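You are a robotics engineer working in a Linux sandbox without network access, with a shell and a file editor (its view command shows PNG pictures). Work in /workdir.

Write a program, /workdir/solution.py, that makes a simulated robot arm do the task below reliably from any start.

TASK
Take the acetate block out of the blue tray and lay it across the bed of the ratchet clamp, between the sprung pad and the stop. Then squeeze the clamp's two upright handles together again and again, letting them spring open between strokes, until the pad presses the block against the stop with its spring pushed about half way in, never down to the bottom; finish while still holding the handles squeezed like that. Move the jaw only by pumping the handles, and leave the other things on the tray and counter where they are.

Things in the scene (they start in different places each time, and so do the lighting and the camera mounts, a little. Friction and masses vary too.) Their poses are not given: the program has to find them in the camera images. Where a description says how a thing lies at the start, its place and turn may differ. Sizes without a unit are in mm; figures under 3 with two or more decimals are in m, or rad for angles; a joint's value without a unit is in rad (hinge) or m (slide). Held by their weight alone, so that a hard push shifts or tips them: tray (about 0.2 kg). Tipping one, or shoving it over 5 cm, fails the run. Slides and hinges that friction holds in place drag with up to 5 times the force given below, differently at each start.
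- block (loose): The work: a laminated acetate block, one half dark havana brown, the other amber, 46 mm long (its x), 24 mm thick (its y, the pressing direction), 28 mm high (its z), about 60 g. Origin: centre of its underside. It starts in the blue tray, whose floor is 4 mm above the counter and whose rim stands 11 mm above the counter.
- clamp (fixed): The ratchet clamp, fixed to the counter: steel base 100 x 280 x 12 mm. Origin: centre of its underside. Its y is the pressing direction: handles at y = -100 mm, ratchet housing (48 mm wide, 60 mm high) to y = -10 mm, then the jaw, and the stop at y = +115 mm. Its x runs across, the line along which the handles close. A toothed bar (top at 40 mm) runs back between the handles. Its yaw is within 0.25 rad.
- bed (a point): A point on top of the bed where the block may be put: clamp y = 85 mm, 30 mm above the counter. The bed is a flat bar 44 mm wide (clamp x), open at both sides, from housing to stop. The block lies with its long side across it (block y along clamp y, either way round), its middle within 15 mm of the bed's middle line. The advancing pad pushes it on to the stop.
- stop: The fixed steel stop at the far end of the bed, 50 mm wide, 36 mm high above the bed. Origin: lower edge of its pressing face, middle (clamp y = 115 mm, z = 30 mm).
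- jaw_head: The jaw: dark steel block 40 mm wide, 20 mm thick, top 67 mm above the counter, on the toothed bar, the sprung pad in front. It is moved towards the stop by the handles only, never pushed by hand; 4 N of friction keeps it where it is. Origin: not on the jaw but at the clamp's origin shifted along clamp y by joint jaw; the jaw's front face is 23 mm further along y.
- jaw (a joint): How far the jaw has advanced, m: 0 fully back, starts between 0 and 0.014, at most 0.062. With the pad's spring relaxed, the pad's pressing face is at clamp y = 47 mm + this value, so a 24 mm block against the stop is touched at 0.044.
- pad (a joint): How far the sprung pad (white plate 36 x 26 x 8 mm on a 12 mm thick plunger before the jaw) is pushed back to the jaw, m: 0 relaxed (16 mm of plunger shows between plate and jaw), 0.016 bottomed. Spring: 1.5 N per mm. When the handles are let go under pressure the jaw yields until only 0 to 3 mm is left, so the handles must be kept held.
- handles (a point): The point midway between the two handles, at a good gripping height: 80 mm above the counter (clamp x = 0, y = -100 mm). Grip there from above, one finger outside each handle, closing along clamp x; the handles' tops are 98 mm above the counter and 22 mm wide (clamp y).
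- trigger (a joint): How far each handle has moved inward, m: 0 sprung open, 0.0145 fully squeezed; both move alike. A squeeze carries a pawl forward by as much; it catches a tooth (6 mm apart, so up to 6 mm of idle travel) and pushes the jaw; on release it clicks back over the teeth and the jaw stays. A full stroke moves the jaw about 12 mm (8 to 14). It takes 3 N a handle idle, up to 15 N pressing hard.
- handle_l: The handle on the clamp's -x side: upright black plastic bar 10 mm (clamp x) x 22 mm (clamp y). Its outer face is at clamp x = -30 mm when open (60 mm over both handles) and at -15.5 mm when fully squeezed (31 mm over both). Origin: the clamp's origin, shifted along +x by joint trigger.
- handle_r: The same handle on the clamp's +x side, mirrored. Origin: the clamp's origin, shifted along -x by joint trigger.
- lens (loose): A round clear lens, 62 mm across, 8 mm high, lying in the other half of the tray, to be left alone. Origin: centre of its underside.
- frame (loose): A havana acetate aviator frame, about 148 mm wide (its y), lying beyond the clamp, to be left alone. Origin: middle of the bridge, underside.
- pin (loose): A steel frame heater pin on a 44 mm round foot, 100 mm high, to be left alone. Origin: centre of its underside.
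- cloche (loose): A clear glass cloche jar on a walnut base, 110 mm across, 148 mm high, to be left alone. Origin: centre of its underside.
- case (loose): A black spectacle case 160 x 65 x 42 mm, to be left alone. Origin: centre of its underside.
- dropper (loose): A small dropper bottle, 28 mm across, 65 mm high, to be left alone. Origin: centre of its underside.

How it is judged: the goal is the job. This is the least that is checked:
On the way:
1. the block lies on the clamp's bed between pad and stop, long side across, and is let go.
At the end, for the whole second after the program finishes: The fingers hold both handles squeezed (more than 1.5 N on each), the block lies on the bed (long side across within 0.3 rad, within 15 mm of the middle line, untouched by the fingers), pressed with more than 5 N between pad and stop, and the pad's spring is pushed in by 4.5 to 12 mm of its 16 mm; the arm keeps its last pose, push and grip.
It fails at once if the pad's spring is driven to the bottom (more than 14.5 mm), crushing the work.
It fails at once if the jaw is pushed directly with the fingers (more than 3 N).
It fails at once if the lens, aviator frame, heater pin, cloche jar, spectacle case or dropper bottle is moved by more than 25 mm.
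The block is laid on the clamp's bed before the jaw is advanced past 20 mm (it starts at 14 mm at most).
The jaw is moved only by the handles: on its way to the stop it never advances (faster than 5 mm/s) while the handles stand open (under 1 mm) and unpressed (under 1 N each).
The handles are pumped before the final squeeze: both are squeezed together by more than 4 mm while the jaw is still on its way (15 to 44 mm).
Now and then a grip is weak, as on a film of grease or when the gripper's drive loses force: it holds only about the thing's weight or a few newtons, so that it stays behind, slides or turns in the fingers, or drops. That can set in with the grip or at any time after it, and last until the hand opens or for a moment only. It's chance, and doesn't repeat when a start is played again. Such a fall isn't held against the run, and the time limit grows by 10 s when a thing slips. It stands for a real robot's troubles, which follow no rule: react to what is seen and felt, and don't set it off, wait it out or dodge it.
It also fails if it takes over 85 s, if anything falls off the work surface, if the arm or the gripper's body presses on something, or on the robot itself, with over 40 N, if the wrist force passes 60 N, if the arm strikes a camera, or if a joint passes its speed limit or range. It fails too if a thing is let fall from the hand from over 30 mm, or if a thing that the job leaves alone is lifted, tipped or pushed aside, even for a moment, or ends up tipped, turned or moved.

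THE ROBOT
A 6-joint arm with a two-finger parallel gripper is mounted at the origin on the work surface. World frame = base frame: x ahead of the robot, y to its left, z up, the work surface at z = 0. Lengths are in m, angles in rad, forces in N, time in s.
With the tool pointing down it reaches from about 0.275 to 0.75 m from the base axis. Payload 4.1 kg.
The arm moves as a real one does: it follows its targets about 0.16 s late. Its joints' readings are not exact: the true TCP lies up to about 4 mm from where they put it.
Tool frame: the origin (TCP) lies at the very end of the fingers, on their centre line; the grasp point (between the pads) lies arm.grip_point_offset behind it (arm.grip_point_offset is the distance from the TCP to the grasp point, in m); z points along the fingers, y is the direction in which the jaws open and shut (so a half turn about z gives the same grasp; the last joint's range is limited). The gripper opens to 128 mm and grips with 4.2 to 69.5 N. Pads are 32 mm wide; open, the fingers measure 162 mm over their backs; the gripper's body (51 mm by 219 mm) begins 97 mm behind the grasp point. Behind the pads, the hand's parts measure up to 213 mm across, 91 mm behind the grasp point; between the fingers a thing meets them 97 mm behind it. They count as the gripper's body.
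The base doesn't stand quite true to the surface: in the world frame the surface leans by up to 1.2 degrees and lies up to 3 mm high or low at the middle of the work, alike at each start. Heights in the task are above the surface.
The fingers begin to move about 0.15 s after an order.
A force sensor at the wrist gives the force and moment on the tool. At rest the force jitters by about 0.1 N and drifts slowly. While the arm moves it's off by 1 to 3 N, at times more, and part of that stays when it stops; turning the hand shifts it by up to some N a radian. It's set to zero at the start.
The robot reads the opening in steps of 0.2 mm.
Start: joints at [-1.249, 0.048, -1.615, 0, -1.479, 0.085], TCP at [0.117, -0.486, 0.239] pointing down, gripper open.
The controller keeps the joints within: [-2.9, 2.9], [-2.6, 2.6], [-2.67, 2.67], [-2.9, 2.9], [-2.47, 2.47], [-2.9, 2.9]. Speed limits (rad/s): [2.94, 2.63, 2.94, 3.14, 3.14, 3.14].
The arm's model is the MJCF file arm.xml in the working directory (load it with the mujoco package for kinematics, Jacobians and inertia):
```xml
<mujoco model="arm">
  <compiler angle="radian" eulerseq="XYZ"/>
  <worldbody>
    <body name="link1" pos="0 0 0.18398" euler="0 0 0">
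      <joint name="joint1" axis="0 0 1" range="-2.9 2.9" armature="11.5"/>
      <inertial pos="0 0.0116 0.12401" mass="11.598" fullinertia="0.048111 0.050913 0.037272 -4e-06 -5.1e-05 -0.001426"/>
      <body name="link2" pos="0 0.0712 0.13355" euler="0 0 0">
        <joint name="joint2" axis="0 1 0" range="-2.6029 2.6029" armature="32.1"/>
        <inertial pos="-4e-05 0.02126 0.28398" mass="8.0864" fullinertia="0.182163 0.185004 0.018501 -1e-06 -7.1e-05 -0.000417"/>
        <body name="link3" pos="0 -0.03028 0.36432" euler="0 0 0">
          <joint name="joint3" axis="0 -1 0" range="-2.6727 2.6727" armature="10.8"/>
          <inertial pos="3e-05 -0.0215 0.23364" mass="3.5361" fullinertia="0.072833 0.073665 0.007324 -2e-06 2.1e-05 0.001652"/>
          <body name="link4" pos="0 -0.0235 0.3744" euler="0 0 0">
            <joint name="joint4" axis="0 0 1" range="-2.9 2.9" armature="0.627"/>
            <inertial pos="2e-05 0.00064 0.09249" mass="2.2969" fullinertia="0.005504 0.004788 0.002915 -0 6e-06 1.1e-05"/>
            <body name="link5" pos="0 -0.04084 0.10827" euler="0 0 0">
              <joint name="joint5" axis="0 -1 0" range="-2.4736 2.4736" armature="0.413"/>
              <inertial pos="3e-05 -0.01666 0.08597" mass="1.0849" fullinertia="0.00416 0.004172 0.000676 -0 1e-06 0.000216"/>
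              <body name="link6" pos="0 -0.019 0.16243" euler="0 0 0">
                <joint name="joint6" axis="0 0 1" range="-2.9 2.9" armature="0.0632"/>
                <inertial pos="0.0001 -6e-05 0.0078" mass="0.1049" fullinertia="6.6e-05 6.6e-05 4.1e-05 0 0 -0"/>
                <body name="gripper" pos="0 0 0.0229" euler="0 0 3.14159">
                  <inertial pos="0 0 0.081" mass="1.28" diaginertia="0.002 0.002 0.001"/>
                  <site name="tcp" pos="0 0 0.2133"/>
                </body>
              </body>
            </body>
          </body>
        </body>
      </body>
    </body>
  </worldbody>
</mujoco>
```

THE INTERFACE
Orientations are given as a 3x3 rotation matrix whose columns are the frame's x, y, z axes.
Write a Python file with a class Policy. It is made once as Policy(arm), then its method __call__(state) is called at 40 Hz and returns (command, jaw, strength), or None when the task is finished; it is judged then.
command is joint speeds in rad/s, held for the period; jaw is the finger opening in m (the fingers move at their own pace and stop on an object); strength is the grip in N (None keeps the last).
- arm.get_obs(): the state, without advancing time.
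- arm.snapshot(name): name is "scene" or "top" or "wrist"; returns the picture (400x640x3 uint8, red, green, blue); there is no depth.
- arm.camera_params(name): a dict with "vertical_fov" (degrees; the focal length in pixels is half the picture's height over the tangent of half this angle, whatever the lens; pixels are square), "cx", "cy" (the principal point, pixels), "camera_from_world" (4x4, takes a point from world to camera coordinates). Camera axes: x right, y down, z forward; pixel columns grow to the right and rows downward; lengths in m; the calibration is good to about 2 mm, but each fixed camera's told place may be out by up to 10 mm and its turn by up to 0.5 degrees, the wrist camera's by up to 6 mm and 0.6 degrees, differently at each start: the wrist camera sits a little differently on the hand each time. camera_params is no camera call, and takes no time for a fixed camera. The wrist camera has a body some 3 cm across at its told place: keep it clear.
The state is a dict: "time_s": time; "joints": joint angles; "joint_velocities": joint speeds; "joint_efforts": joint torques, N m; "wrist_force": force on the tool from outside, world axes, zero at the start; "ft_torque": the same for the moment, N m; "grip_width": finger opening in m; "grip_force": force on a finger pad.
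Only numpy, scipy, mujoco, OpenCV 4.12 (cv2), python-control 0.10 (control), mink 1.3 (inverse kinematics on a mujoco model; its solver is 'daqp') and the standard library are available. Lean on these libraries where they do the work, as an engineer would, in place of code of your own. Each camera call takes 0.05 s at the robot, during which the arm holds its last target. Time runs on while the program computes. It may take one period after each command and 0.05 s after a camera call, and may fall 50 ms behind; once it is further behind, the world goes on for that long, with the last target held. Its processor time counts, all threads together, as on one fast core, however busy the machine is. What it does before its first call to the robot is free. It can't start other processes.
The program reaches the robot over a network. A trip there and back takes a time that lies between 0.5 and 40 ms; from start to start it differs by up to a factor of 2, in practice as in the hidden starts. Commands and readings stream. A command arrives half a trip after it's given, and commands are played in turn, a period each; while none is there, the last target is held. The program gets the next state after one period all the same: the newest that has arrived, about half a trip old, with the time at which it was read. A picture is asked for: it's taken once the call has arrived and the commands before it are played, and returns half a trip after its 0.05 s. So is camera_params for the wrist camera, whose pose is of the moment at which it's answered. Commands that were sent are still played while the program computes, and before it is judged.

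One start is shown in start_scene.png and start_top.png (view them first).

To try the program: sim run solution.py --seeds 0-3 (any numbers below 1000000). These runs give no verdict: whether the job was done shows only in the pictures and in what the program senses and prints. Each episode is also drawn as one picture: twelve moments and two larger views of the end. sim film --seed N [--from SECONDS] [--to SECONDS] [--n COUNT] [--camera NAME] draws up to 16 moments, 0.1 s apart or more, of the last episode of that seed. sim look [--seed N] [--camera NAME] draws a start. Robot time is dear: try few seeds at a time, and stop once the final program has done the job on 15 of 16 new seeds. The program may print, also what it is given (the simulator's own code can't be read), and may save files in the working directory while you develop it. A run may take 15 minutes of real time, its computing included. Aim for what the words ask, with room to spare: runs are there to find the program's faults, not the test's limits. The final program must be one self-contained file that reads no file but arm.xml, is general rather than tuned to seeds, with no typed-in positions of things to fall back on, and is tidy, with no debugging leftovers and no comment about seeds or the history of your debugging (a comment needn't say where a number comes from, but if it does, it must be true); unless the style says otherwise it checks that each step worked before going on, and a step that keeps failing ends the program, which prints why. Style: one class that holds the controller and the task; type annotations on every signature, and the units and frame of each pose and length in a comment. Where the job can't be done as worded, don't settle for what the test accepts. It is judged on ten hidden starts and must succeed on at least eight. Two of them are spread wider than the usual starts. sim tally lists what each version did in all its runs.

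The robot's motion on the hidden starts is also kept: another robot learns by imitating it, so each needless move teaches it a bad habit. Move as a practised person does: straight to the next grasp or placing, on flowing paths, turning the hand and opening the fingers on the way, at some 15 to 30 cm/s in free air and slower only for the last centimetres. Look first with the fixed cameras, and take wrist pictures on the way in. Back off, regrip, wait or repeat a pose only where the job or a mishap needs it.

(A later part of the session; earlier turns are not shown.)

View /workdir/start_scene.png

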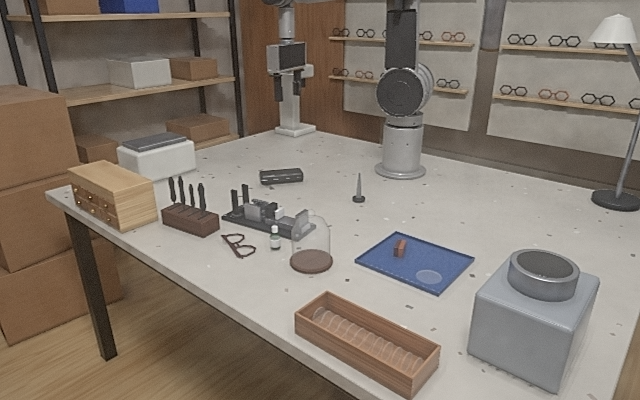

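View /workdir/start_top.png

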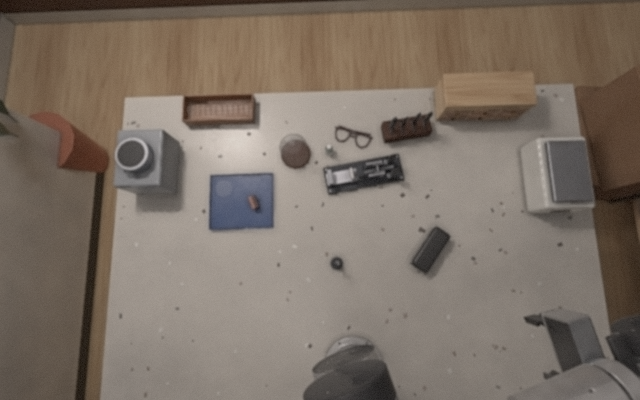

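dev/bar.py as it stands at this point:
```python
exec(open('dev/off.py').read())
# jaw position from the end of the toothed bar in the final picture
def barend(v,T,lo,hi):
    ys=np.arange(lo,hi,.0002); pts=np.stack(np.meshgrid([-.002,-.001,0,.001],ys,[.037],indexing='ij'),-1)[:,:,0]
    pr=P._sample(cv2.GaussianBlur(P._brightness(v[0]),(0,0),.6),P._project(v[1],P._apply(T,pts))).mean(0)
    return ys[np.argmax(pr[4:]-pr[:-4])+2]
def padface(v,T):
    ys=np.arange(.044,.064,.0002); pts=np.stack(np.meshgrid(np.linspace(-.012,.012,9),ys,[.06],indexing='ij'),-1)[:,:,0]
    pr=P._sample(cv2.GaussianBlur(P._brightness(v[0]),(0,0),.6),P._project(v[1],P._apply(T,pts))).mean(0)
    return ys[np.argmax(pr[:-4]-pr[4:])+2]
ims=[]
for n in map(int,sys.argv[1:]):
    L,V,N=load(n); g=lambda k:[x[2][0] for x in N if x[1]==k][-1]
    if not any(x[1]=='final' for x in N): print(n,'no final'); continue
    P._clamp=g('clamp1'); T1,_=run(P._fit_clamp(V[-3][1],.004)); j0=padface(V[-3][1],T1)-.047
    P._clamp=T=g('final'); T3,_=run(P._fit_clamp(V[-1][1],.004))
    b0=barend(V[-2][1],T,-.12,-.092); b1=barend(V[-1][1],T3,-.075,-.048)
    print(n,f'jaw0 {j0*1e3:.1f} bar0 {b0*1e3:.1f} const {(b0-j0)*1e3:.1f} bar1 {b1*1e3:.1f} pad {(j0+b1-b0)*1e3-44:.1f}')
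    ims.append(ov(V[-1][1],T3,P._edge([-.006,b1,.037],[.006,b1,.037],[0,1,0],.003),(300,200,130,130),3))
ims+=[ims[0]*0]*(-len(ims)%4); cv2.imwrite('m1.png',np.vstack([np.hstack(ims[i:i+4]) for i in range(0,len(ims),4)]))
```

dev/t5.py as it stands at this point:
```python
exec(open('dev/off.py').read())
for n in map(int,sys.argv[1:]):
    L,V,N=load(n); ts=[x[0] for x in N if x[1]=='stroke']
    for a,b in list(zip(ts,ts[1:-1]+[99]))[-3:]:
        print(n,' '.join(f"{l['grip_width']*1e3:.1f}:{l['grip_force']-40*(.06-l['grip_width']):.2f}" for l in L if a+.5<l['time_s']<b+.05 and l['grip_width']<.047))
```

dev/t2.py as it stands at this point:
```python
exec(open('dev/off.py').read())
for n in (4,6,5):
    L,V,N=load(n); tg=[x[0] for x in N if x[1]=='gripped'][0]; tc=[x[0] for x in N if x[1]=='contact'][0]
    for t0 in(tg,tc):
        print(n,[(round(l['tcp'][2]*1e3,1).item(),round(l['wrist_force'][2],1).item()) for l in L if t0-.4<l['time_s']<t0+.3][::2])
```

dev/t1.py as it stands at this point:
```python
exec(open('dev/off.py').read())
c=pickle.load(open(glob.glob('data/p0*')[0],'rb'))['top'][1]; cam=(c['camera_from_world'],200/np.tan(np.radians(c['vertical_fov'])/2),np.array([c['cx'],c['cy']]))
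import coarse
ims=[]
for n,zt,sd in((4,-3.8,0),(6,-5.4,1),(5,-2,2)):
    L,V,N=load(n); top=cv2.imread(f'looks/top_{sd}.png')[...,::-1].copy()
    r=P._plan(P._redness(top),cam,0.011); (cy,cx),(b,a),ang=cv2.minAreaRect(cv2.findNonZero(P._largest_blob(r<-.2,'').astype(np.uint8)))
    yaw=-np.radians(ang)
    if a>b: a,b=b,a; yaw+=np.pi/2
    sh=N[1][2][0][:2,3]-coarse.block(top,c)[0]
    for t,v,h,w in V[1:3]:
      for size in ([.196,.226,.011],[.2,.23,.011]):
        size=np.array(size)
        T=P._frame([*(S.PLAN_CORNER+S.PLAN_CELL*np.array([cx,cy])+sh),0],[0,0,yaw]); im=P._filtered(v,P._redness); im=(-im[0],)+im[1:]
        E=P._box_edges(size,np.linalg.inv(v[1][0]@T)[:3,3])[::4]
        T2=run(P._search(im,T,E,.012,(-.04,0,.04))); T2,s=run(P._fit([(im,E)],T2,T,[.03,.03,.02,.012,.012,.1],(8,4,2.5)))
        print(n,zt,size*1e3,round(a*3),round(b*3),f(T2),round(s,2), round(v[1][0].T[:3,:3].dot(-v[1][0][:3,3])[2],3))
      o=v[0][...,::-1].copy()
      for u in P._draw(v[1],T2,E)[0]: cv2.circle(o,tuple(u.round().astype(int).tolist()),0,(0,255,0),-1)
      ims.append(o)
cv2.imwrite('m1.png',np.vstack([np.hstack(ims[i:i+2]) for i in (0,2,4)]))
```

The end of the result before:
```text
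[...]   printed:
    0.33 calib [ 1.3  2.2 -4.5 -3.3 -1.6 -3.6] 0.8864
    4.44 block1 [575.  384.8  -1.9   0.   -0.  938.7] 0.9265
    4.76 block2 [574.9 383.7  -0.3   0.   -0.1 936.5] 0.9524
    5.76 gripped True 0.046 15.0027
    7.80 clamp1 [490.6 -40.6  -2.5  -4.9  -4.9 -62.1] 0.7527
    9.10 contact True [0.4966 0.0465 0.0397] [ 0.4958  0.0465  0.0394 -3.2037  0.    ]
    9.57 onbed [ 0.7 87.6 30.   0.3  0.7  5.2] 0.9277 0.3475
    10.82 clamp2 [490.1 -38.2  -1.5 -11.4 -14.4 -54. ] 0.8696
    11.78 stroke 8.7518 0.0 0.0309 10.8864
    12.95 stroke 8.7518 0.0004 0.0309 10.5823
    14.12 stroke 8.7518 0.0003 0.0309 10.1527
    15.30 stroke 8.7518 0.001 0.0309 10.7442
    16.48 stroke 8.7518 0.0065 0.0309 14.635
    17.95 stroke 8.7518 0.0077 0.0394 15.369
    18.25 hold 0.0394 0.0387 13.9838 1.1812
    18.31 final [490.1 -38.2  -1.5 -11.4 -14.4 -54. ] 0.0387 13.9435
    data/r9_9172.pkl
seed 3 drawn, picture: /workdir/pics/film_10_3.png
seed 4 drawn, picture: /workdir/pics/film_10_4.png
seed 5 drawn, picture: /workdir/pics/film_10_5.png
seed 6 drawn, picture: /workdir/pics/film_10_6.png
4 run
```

```bash
cd /workdir; python dev/bar.py 7 8 9 10; python dev/t5.py 7 8 10
```

View /workdir/m1.png

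```text
7 jaw0 8.6 bar0 -100.8 const -109.4 bar1 -60.8 pad 4.6
8 jaw0 1.6 bar0 -108.8 const -110.4 bar1 -57.2 pad 9.2
9 jaw0 13.6 bar0 -95.4 const -109.0 bar1 -61.0 pad 4.0
10 jaw0 9.4 bar0 -100.4 const -109.8 bar1 -58.0 pad 7.8
7 46.3:6.27 45.1:6.26 43.9:6.25 42.7:6.26 41.5:6.26 40.1:6.25 38.9:6.24 37.8:6.24 36.6:6.23 35.4:6.23 34.2:6.24 33.0:6.23 31.9:6.24 30.9:10.12 30.7:12.90 30.7:12.92
7 46.3:6.28 45.1:6.28 43.9:6.28 42.7:6.27 41.5:6.27 40.1:6.26 38.9:6.27 37.8:6.26 36.6:6.26 35.4:6.26 34.2:6.26 33.0:6.69 31.9:7.08 30.9:9.62 30.7:12.86
7 46.3:10.28 45.1:10.68 43.9:11.08 42.7:11.34 41.8:11.57 41.3:11.62 41.1:11.64 40.8:11.65 40.8:11.66 40.6:11.66 40.6:11.72 40.4:11.79 40.1:11.89 39.9:11.95 39.9:11.98 39.6:11.98 39.6:11.99 39.6:11.99 39.6:11.99 39.6:11.99 39.6:11.99 39.6:11.99 39.6:11.99 39.6:11.99 39.6:11.99
8 46.3:5.87 45.1:5.88 43.9:5.88 42.7:5.87 41.5:5.87 40.1:5.86 38.9:5.86 37.8:5.85 36.6:5.86 35.4:5.85 34.2:5.85 33.0:5.84 31.9:5.84 30.9:8.99 30.7:12.46
8 46.3:5.88 45.1:6.36 43.9:6.76 42.7:7.03 41.5:7.48 40.4:7.89 39.2:8.29 38.0:8.68 36.6:9.07 35.4:9.30 34.2:9.79 33.0:10.21 31.9:10.62 30.9:10.89 30.7:12.50
8 47.0:9.39 46.5:9.59 45.8:9.79 45.3:9.99 44.6:10.19 44.1:10.39 43.4:10.59 43.0:10.79 42.2:10.99 41.8:11.20 41.1:11.39 40.6:11.51 40.4:11.56 40.1:11.59 40.1:11.60 39.9:11.60 39.9:11.61 39.9:11.61 39.9:11.62 39.9:11.63 39.9:11.65 39.9:11.65 39.9:11.65 39.9:11.65 39.9:11.65
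10 46.3:2.39 44.8:2.39 43.7:5.95 42.7:9.19 41.5:8.81 40.4:8.69 39.2:8.69 38.0:8.69 36.6:8.71 35.4:8.70 34.2:8.70 33.0:8.71 31.9:9.18 30.9:9.48 30.7:15.36
10 46.3:2.43 44.8:2.74 43.7:6.71 42.7:10.16 41.5:10.06 40.4:10.40 39.2:10.79 38.0:11.19 36.8:11.60 35.6:12.00 34.5:12.40 33.3:12.80 32.1:13.21 30.9:13.48 30.7:15.29
10 47.0:2.31 46.3:2.31 45.8:3.84 45.1:5.66 44.6:7.54 43.9:9.40 43.4:11.43 43.0:13.06 42.2:13.54 41.8:13.75 41.1:13.91 40.6:14.11 39.9:14.30 39.4:14.51 38.9:14.62 38.7:14.66 38.5:14.68 38.5:14.69 38.5:14.70 38.5:14.70 38.5:13.98 38.7:13.47 38.7:13.19 38.7:13.03 38.7:12.95 38.7:12.89
```

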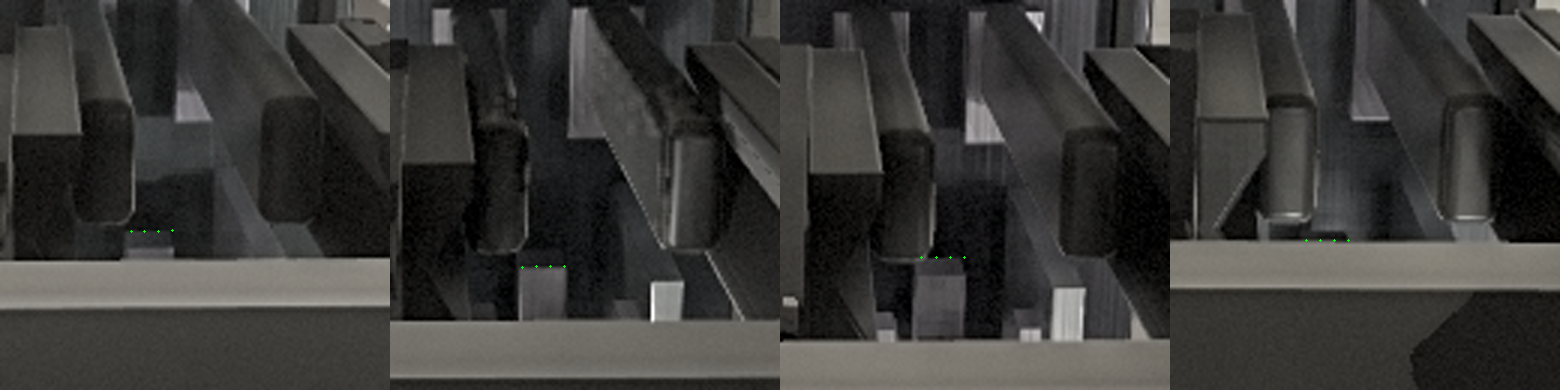

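```bash
cd /workdir; python dev/plot.py data/r10_*
```

View /workdir/m1.png

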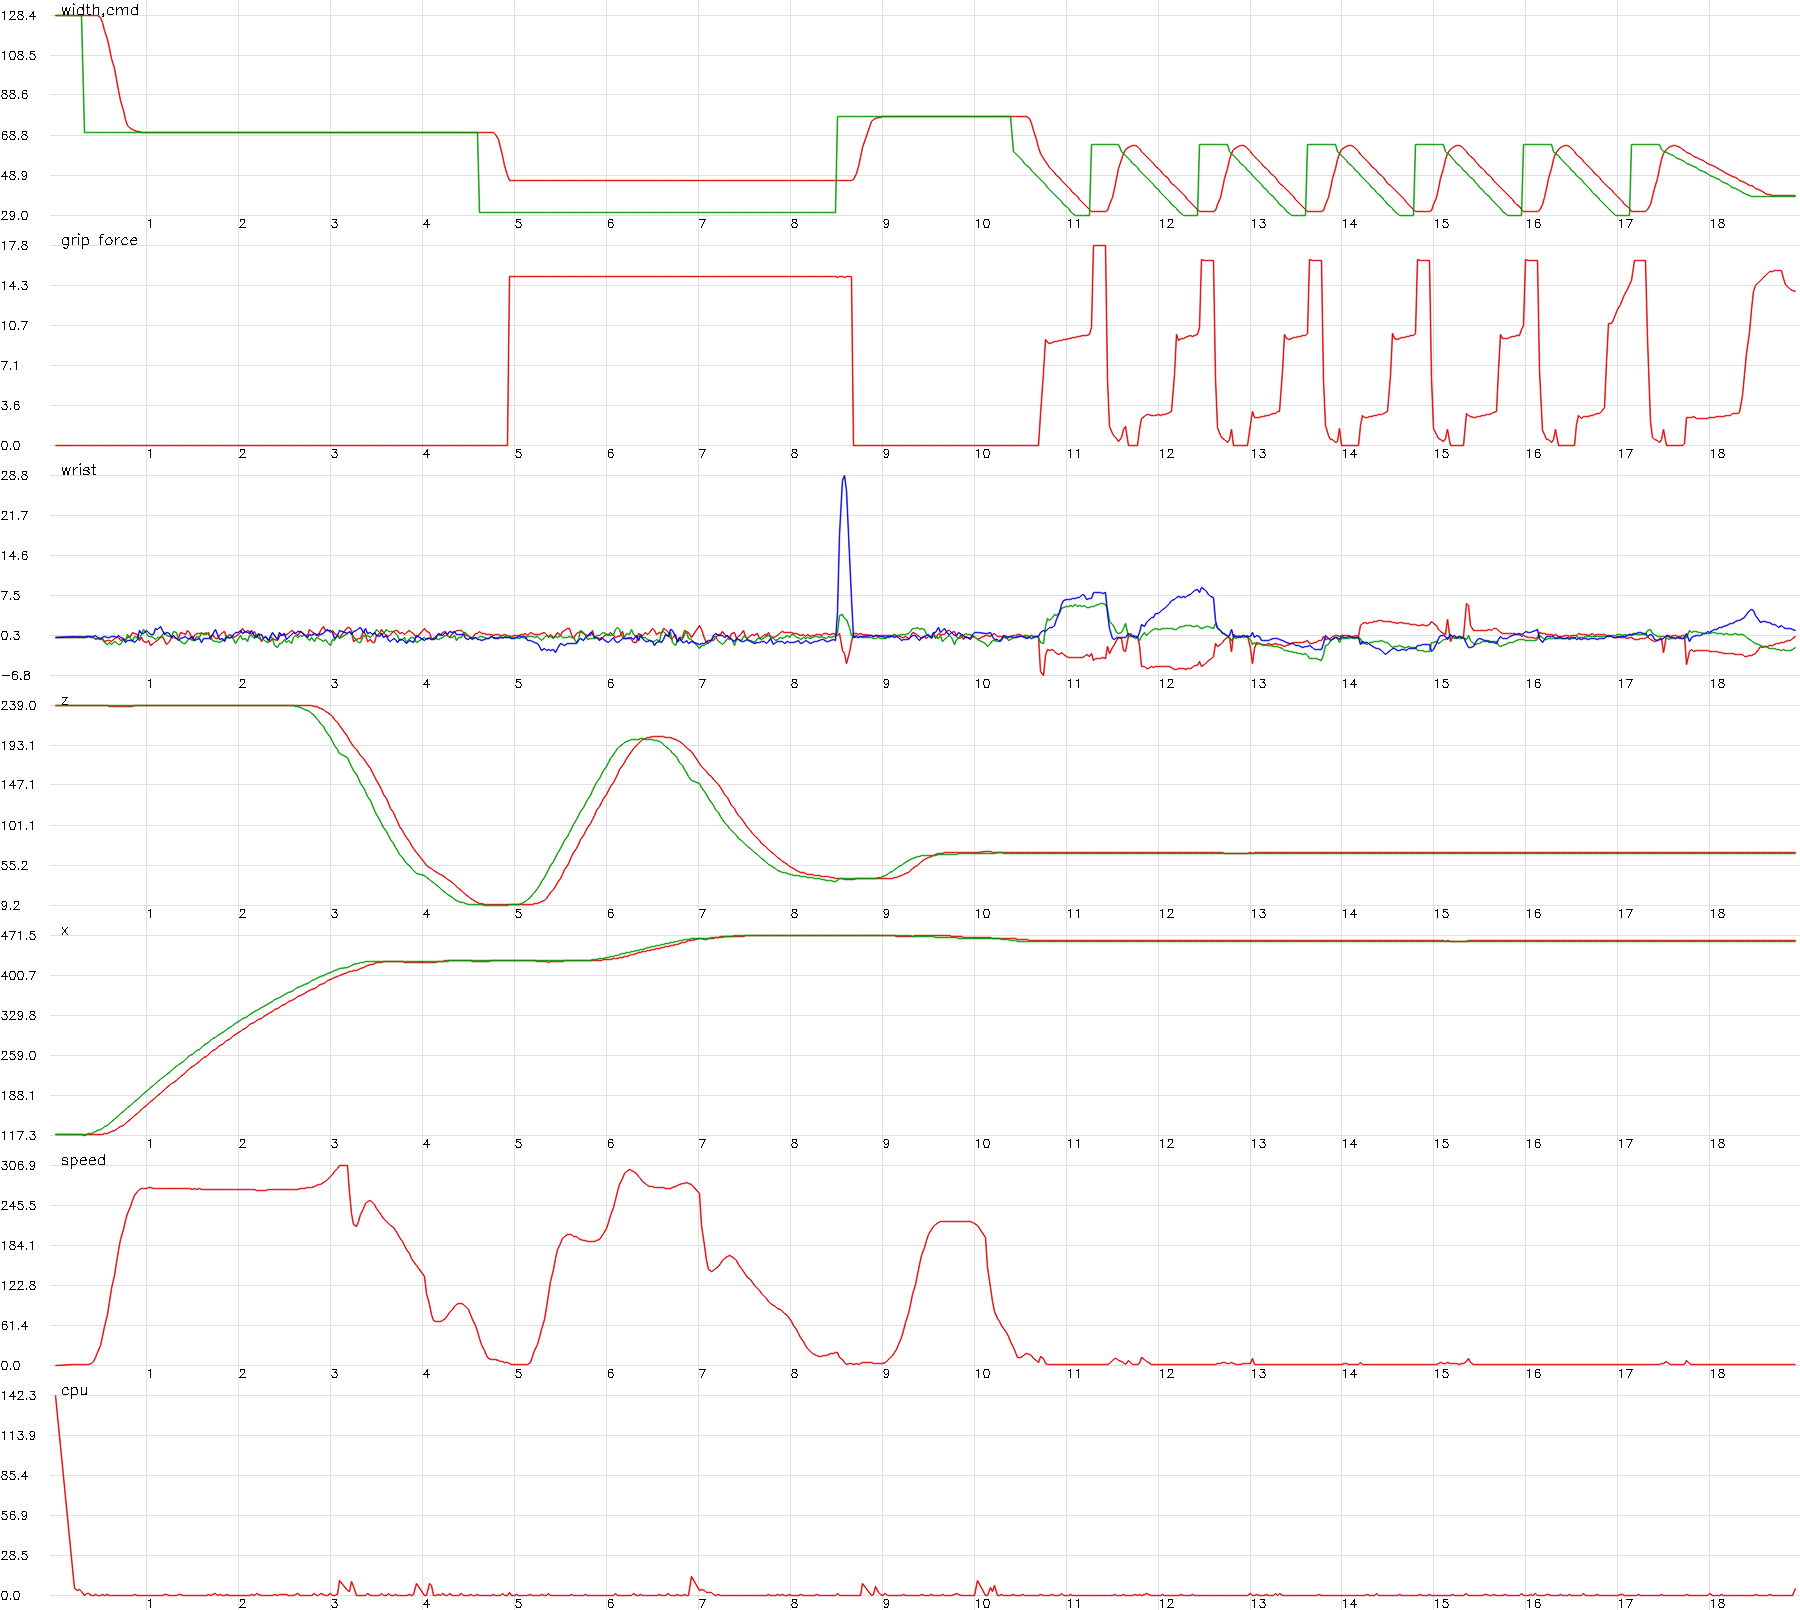

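```bash
cd /workdir; for s in $(seq 36 155); do f=$(sim look --seed $s --camera top | awk '{print $2}'); mv $f looks/top_$s.png; done; cat > dev/t6.py <<'E'
exec(open('dev/off.py').read())
D=pickle.load(open(glob.glob('data/p0*')[0],'rb'))
class Arm:
    grip_point_offset=.0115
    def get_obs(s): return dict(time_s=0,joints=np.array([-1.2491,0.0486,-1.6145,0.0001,-1.4789,0.0849]),grip_width=.128)
    def camera_params(s,n): return D[n][1]
    def snapshot(s,n): return s.img
ims=[];out=[]
for sd in range(156):
    a=Arm(); a.img=cv2.imread(f'looks/top_{sd}.png')[...,::-1].copy(); p=S.Policy(a); b=p._survey()
    pl=p._plan(a.img,p._camera('top'),.018); br=p._brightness(pl)
    u=np.linalg.norm(np.moveaxis(np.indices((49,49)),0,-1)-24,axis=-1)*.003; i=(u<.05)&(u>.03); o=(u>.058)&(u<.072)
    sc=cv2.filter2D(br,-1,(o/o.sum()-i/i.sum()).astype(np.float32)); sc[:130]=-1; sc[:,:165]=-1; sc[:,290:]=-1; sc[p._tray>0]=-1
    X=S.PLAN_CORNER+.003*np.moveaxis(np.indices(S.PLAN_SHAPE),0,-1); sc[(abs((X-p._clamp[:2,3])@p._clamp[:2,:2])<[.08,.17]).all(-1)]=-1
    c=np.unravel_index(sc.argmax(),sc.shape); cw=S.PLAN_CORNER+.003*np.array(c)
    clr=lambda T,o:np.linalg.norm(np.maximum(abs((cw-P._apply(T,np.array(o))[:2])@T[:2,:2])-[.11,.026],0))
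    out.append((sd,clr(b,[0,0,0.])*1e3,clr(p._clamp,S.BED)*1e3,p._tall[c]*1e3,sc.max(),*b[:2,3],*p._clamp[:2,3],p._heading(p._clamp)))
    im=pl[...,::-1].copy(); im[p._tall==0]=(0,0,255)
    for T,h in((b,(.023,.012)),(p._clamp,(.05,.14))):
        q=P._apply(T,np.c_[np.array([[1,1],[1,-1],[-1,-1],[-1,1]])*h,np.zeros(4)])[:,:2]; cv2.polylines(im,[((q-S.PLAN_CORNER)/.003)[:,::-1].round().astype(np.int32)],True,(0,255,0))
    cv2.circle(im,c[::-1],17,(255,255,0)); im=cv2.resize(im[::-1,::-1],None,fx=.5,fy=.5,interpolation=cv2.INTER_AREA); cv2.putText(im,str(sd),(2,112),0,.4,(0,0,0)); ims.append(im)
o=np.array(out); np.set_printoptions(precision=2)
print(o[np.argsort(o[:,1])[:8]]);print(o[np.argsort(o[:,2])[:5]]);print(o[o[:,3]>0]);print(o.min(0),o.max(0))
cv2.imwrite('m1.png',np.vstack([np.hstack(ims[i:i+10]) for i in range(0,150,10)]))
E
python dev/t6.py
```

View /workdir/m1.png

```text
Traceback (most recent call last):
  File "/workdir/dev/t6.py", line 10, in <module>
    a=Arm(); a.img=cv2.imread(f'looks/top_{sd}.png')[...,::-1].copy(); p=S.Policy(a); b=p._survey()
                                                                                        ~~~~~~~~~^^
  File "/workdir/solution.py", line 596, in _survey
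    block = self._largest_blob((redness > 0.06) & (cv2.erode(tray, None) > 0), "block")
  File "/workdir/solution.py", line 578, in _largest_blob
    raise RuntimeError(f"the {name} is not to be seen")
RuntimeError: the block is not to be seen
```

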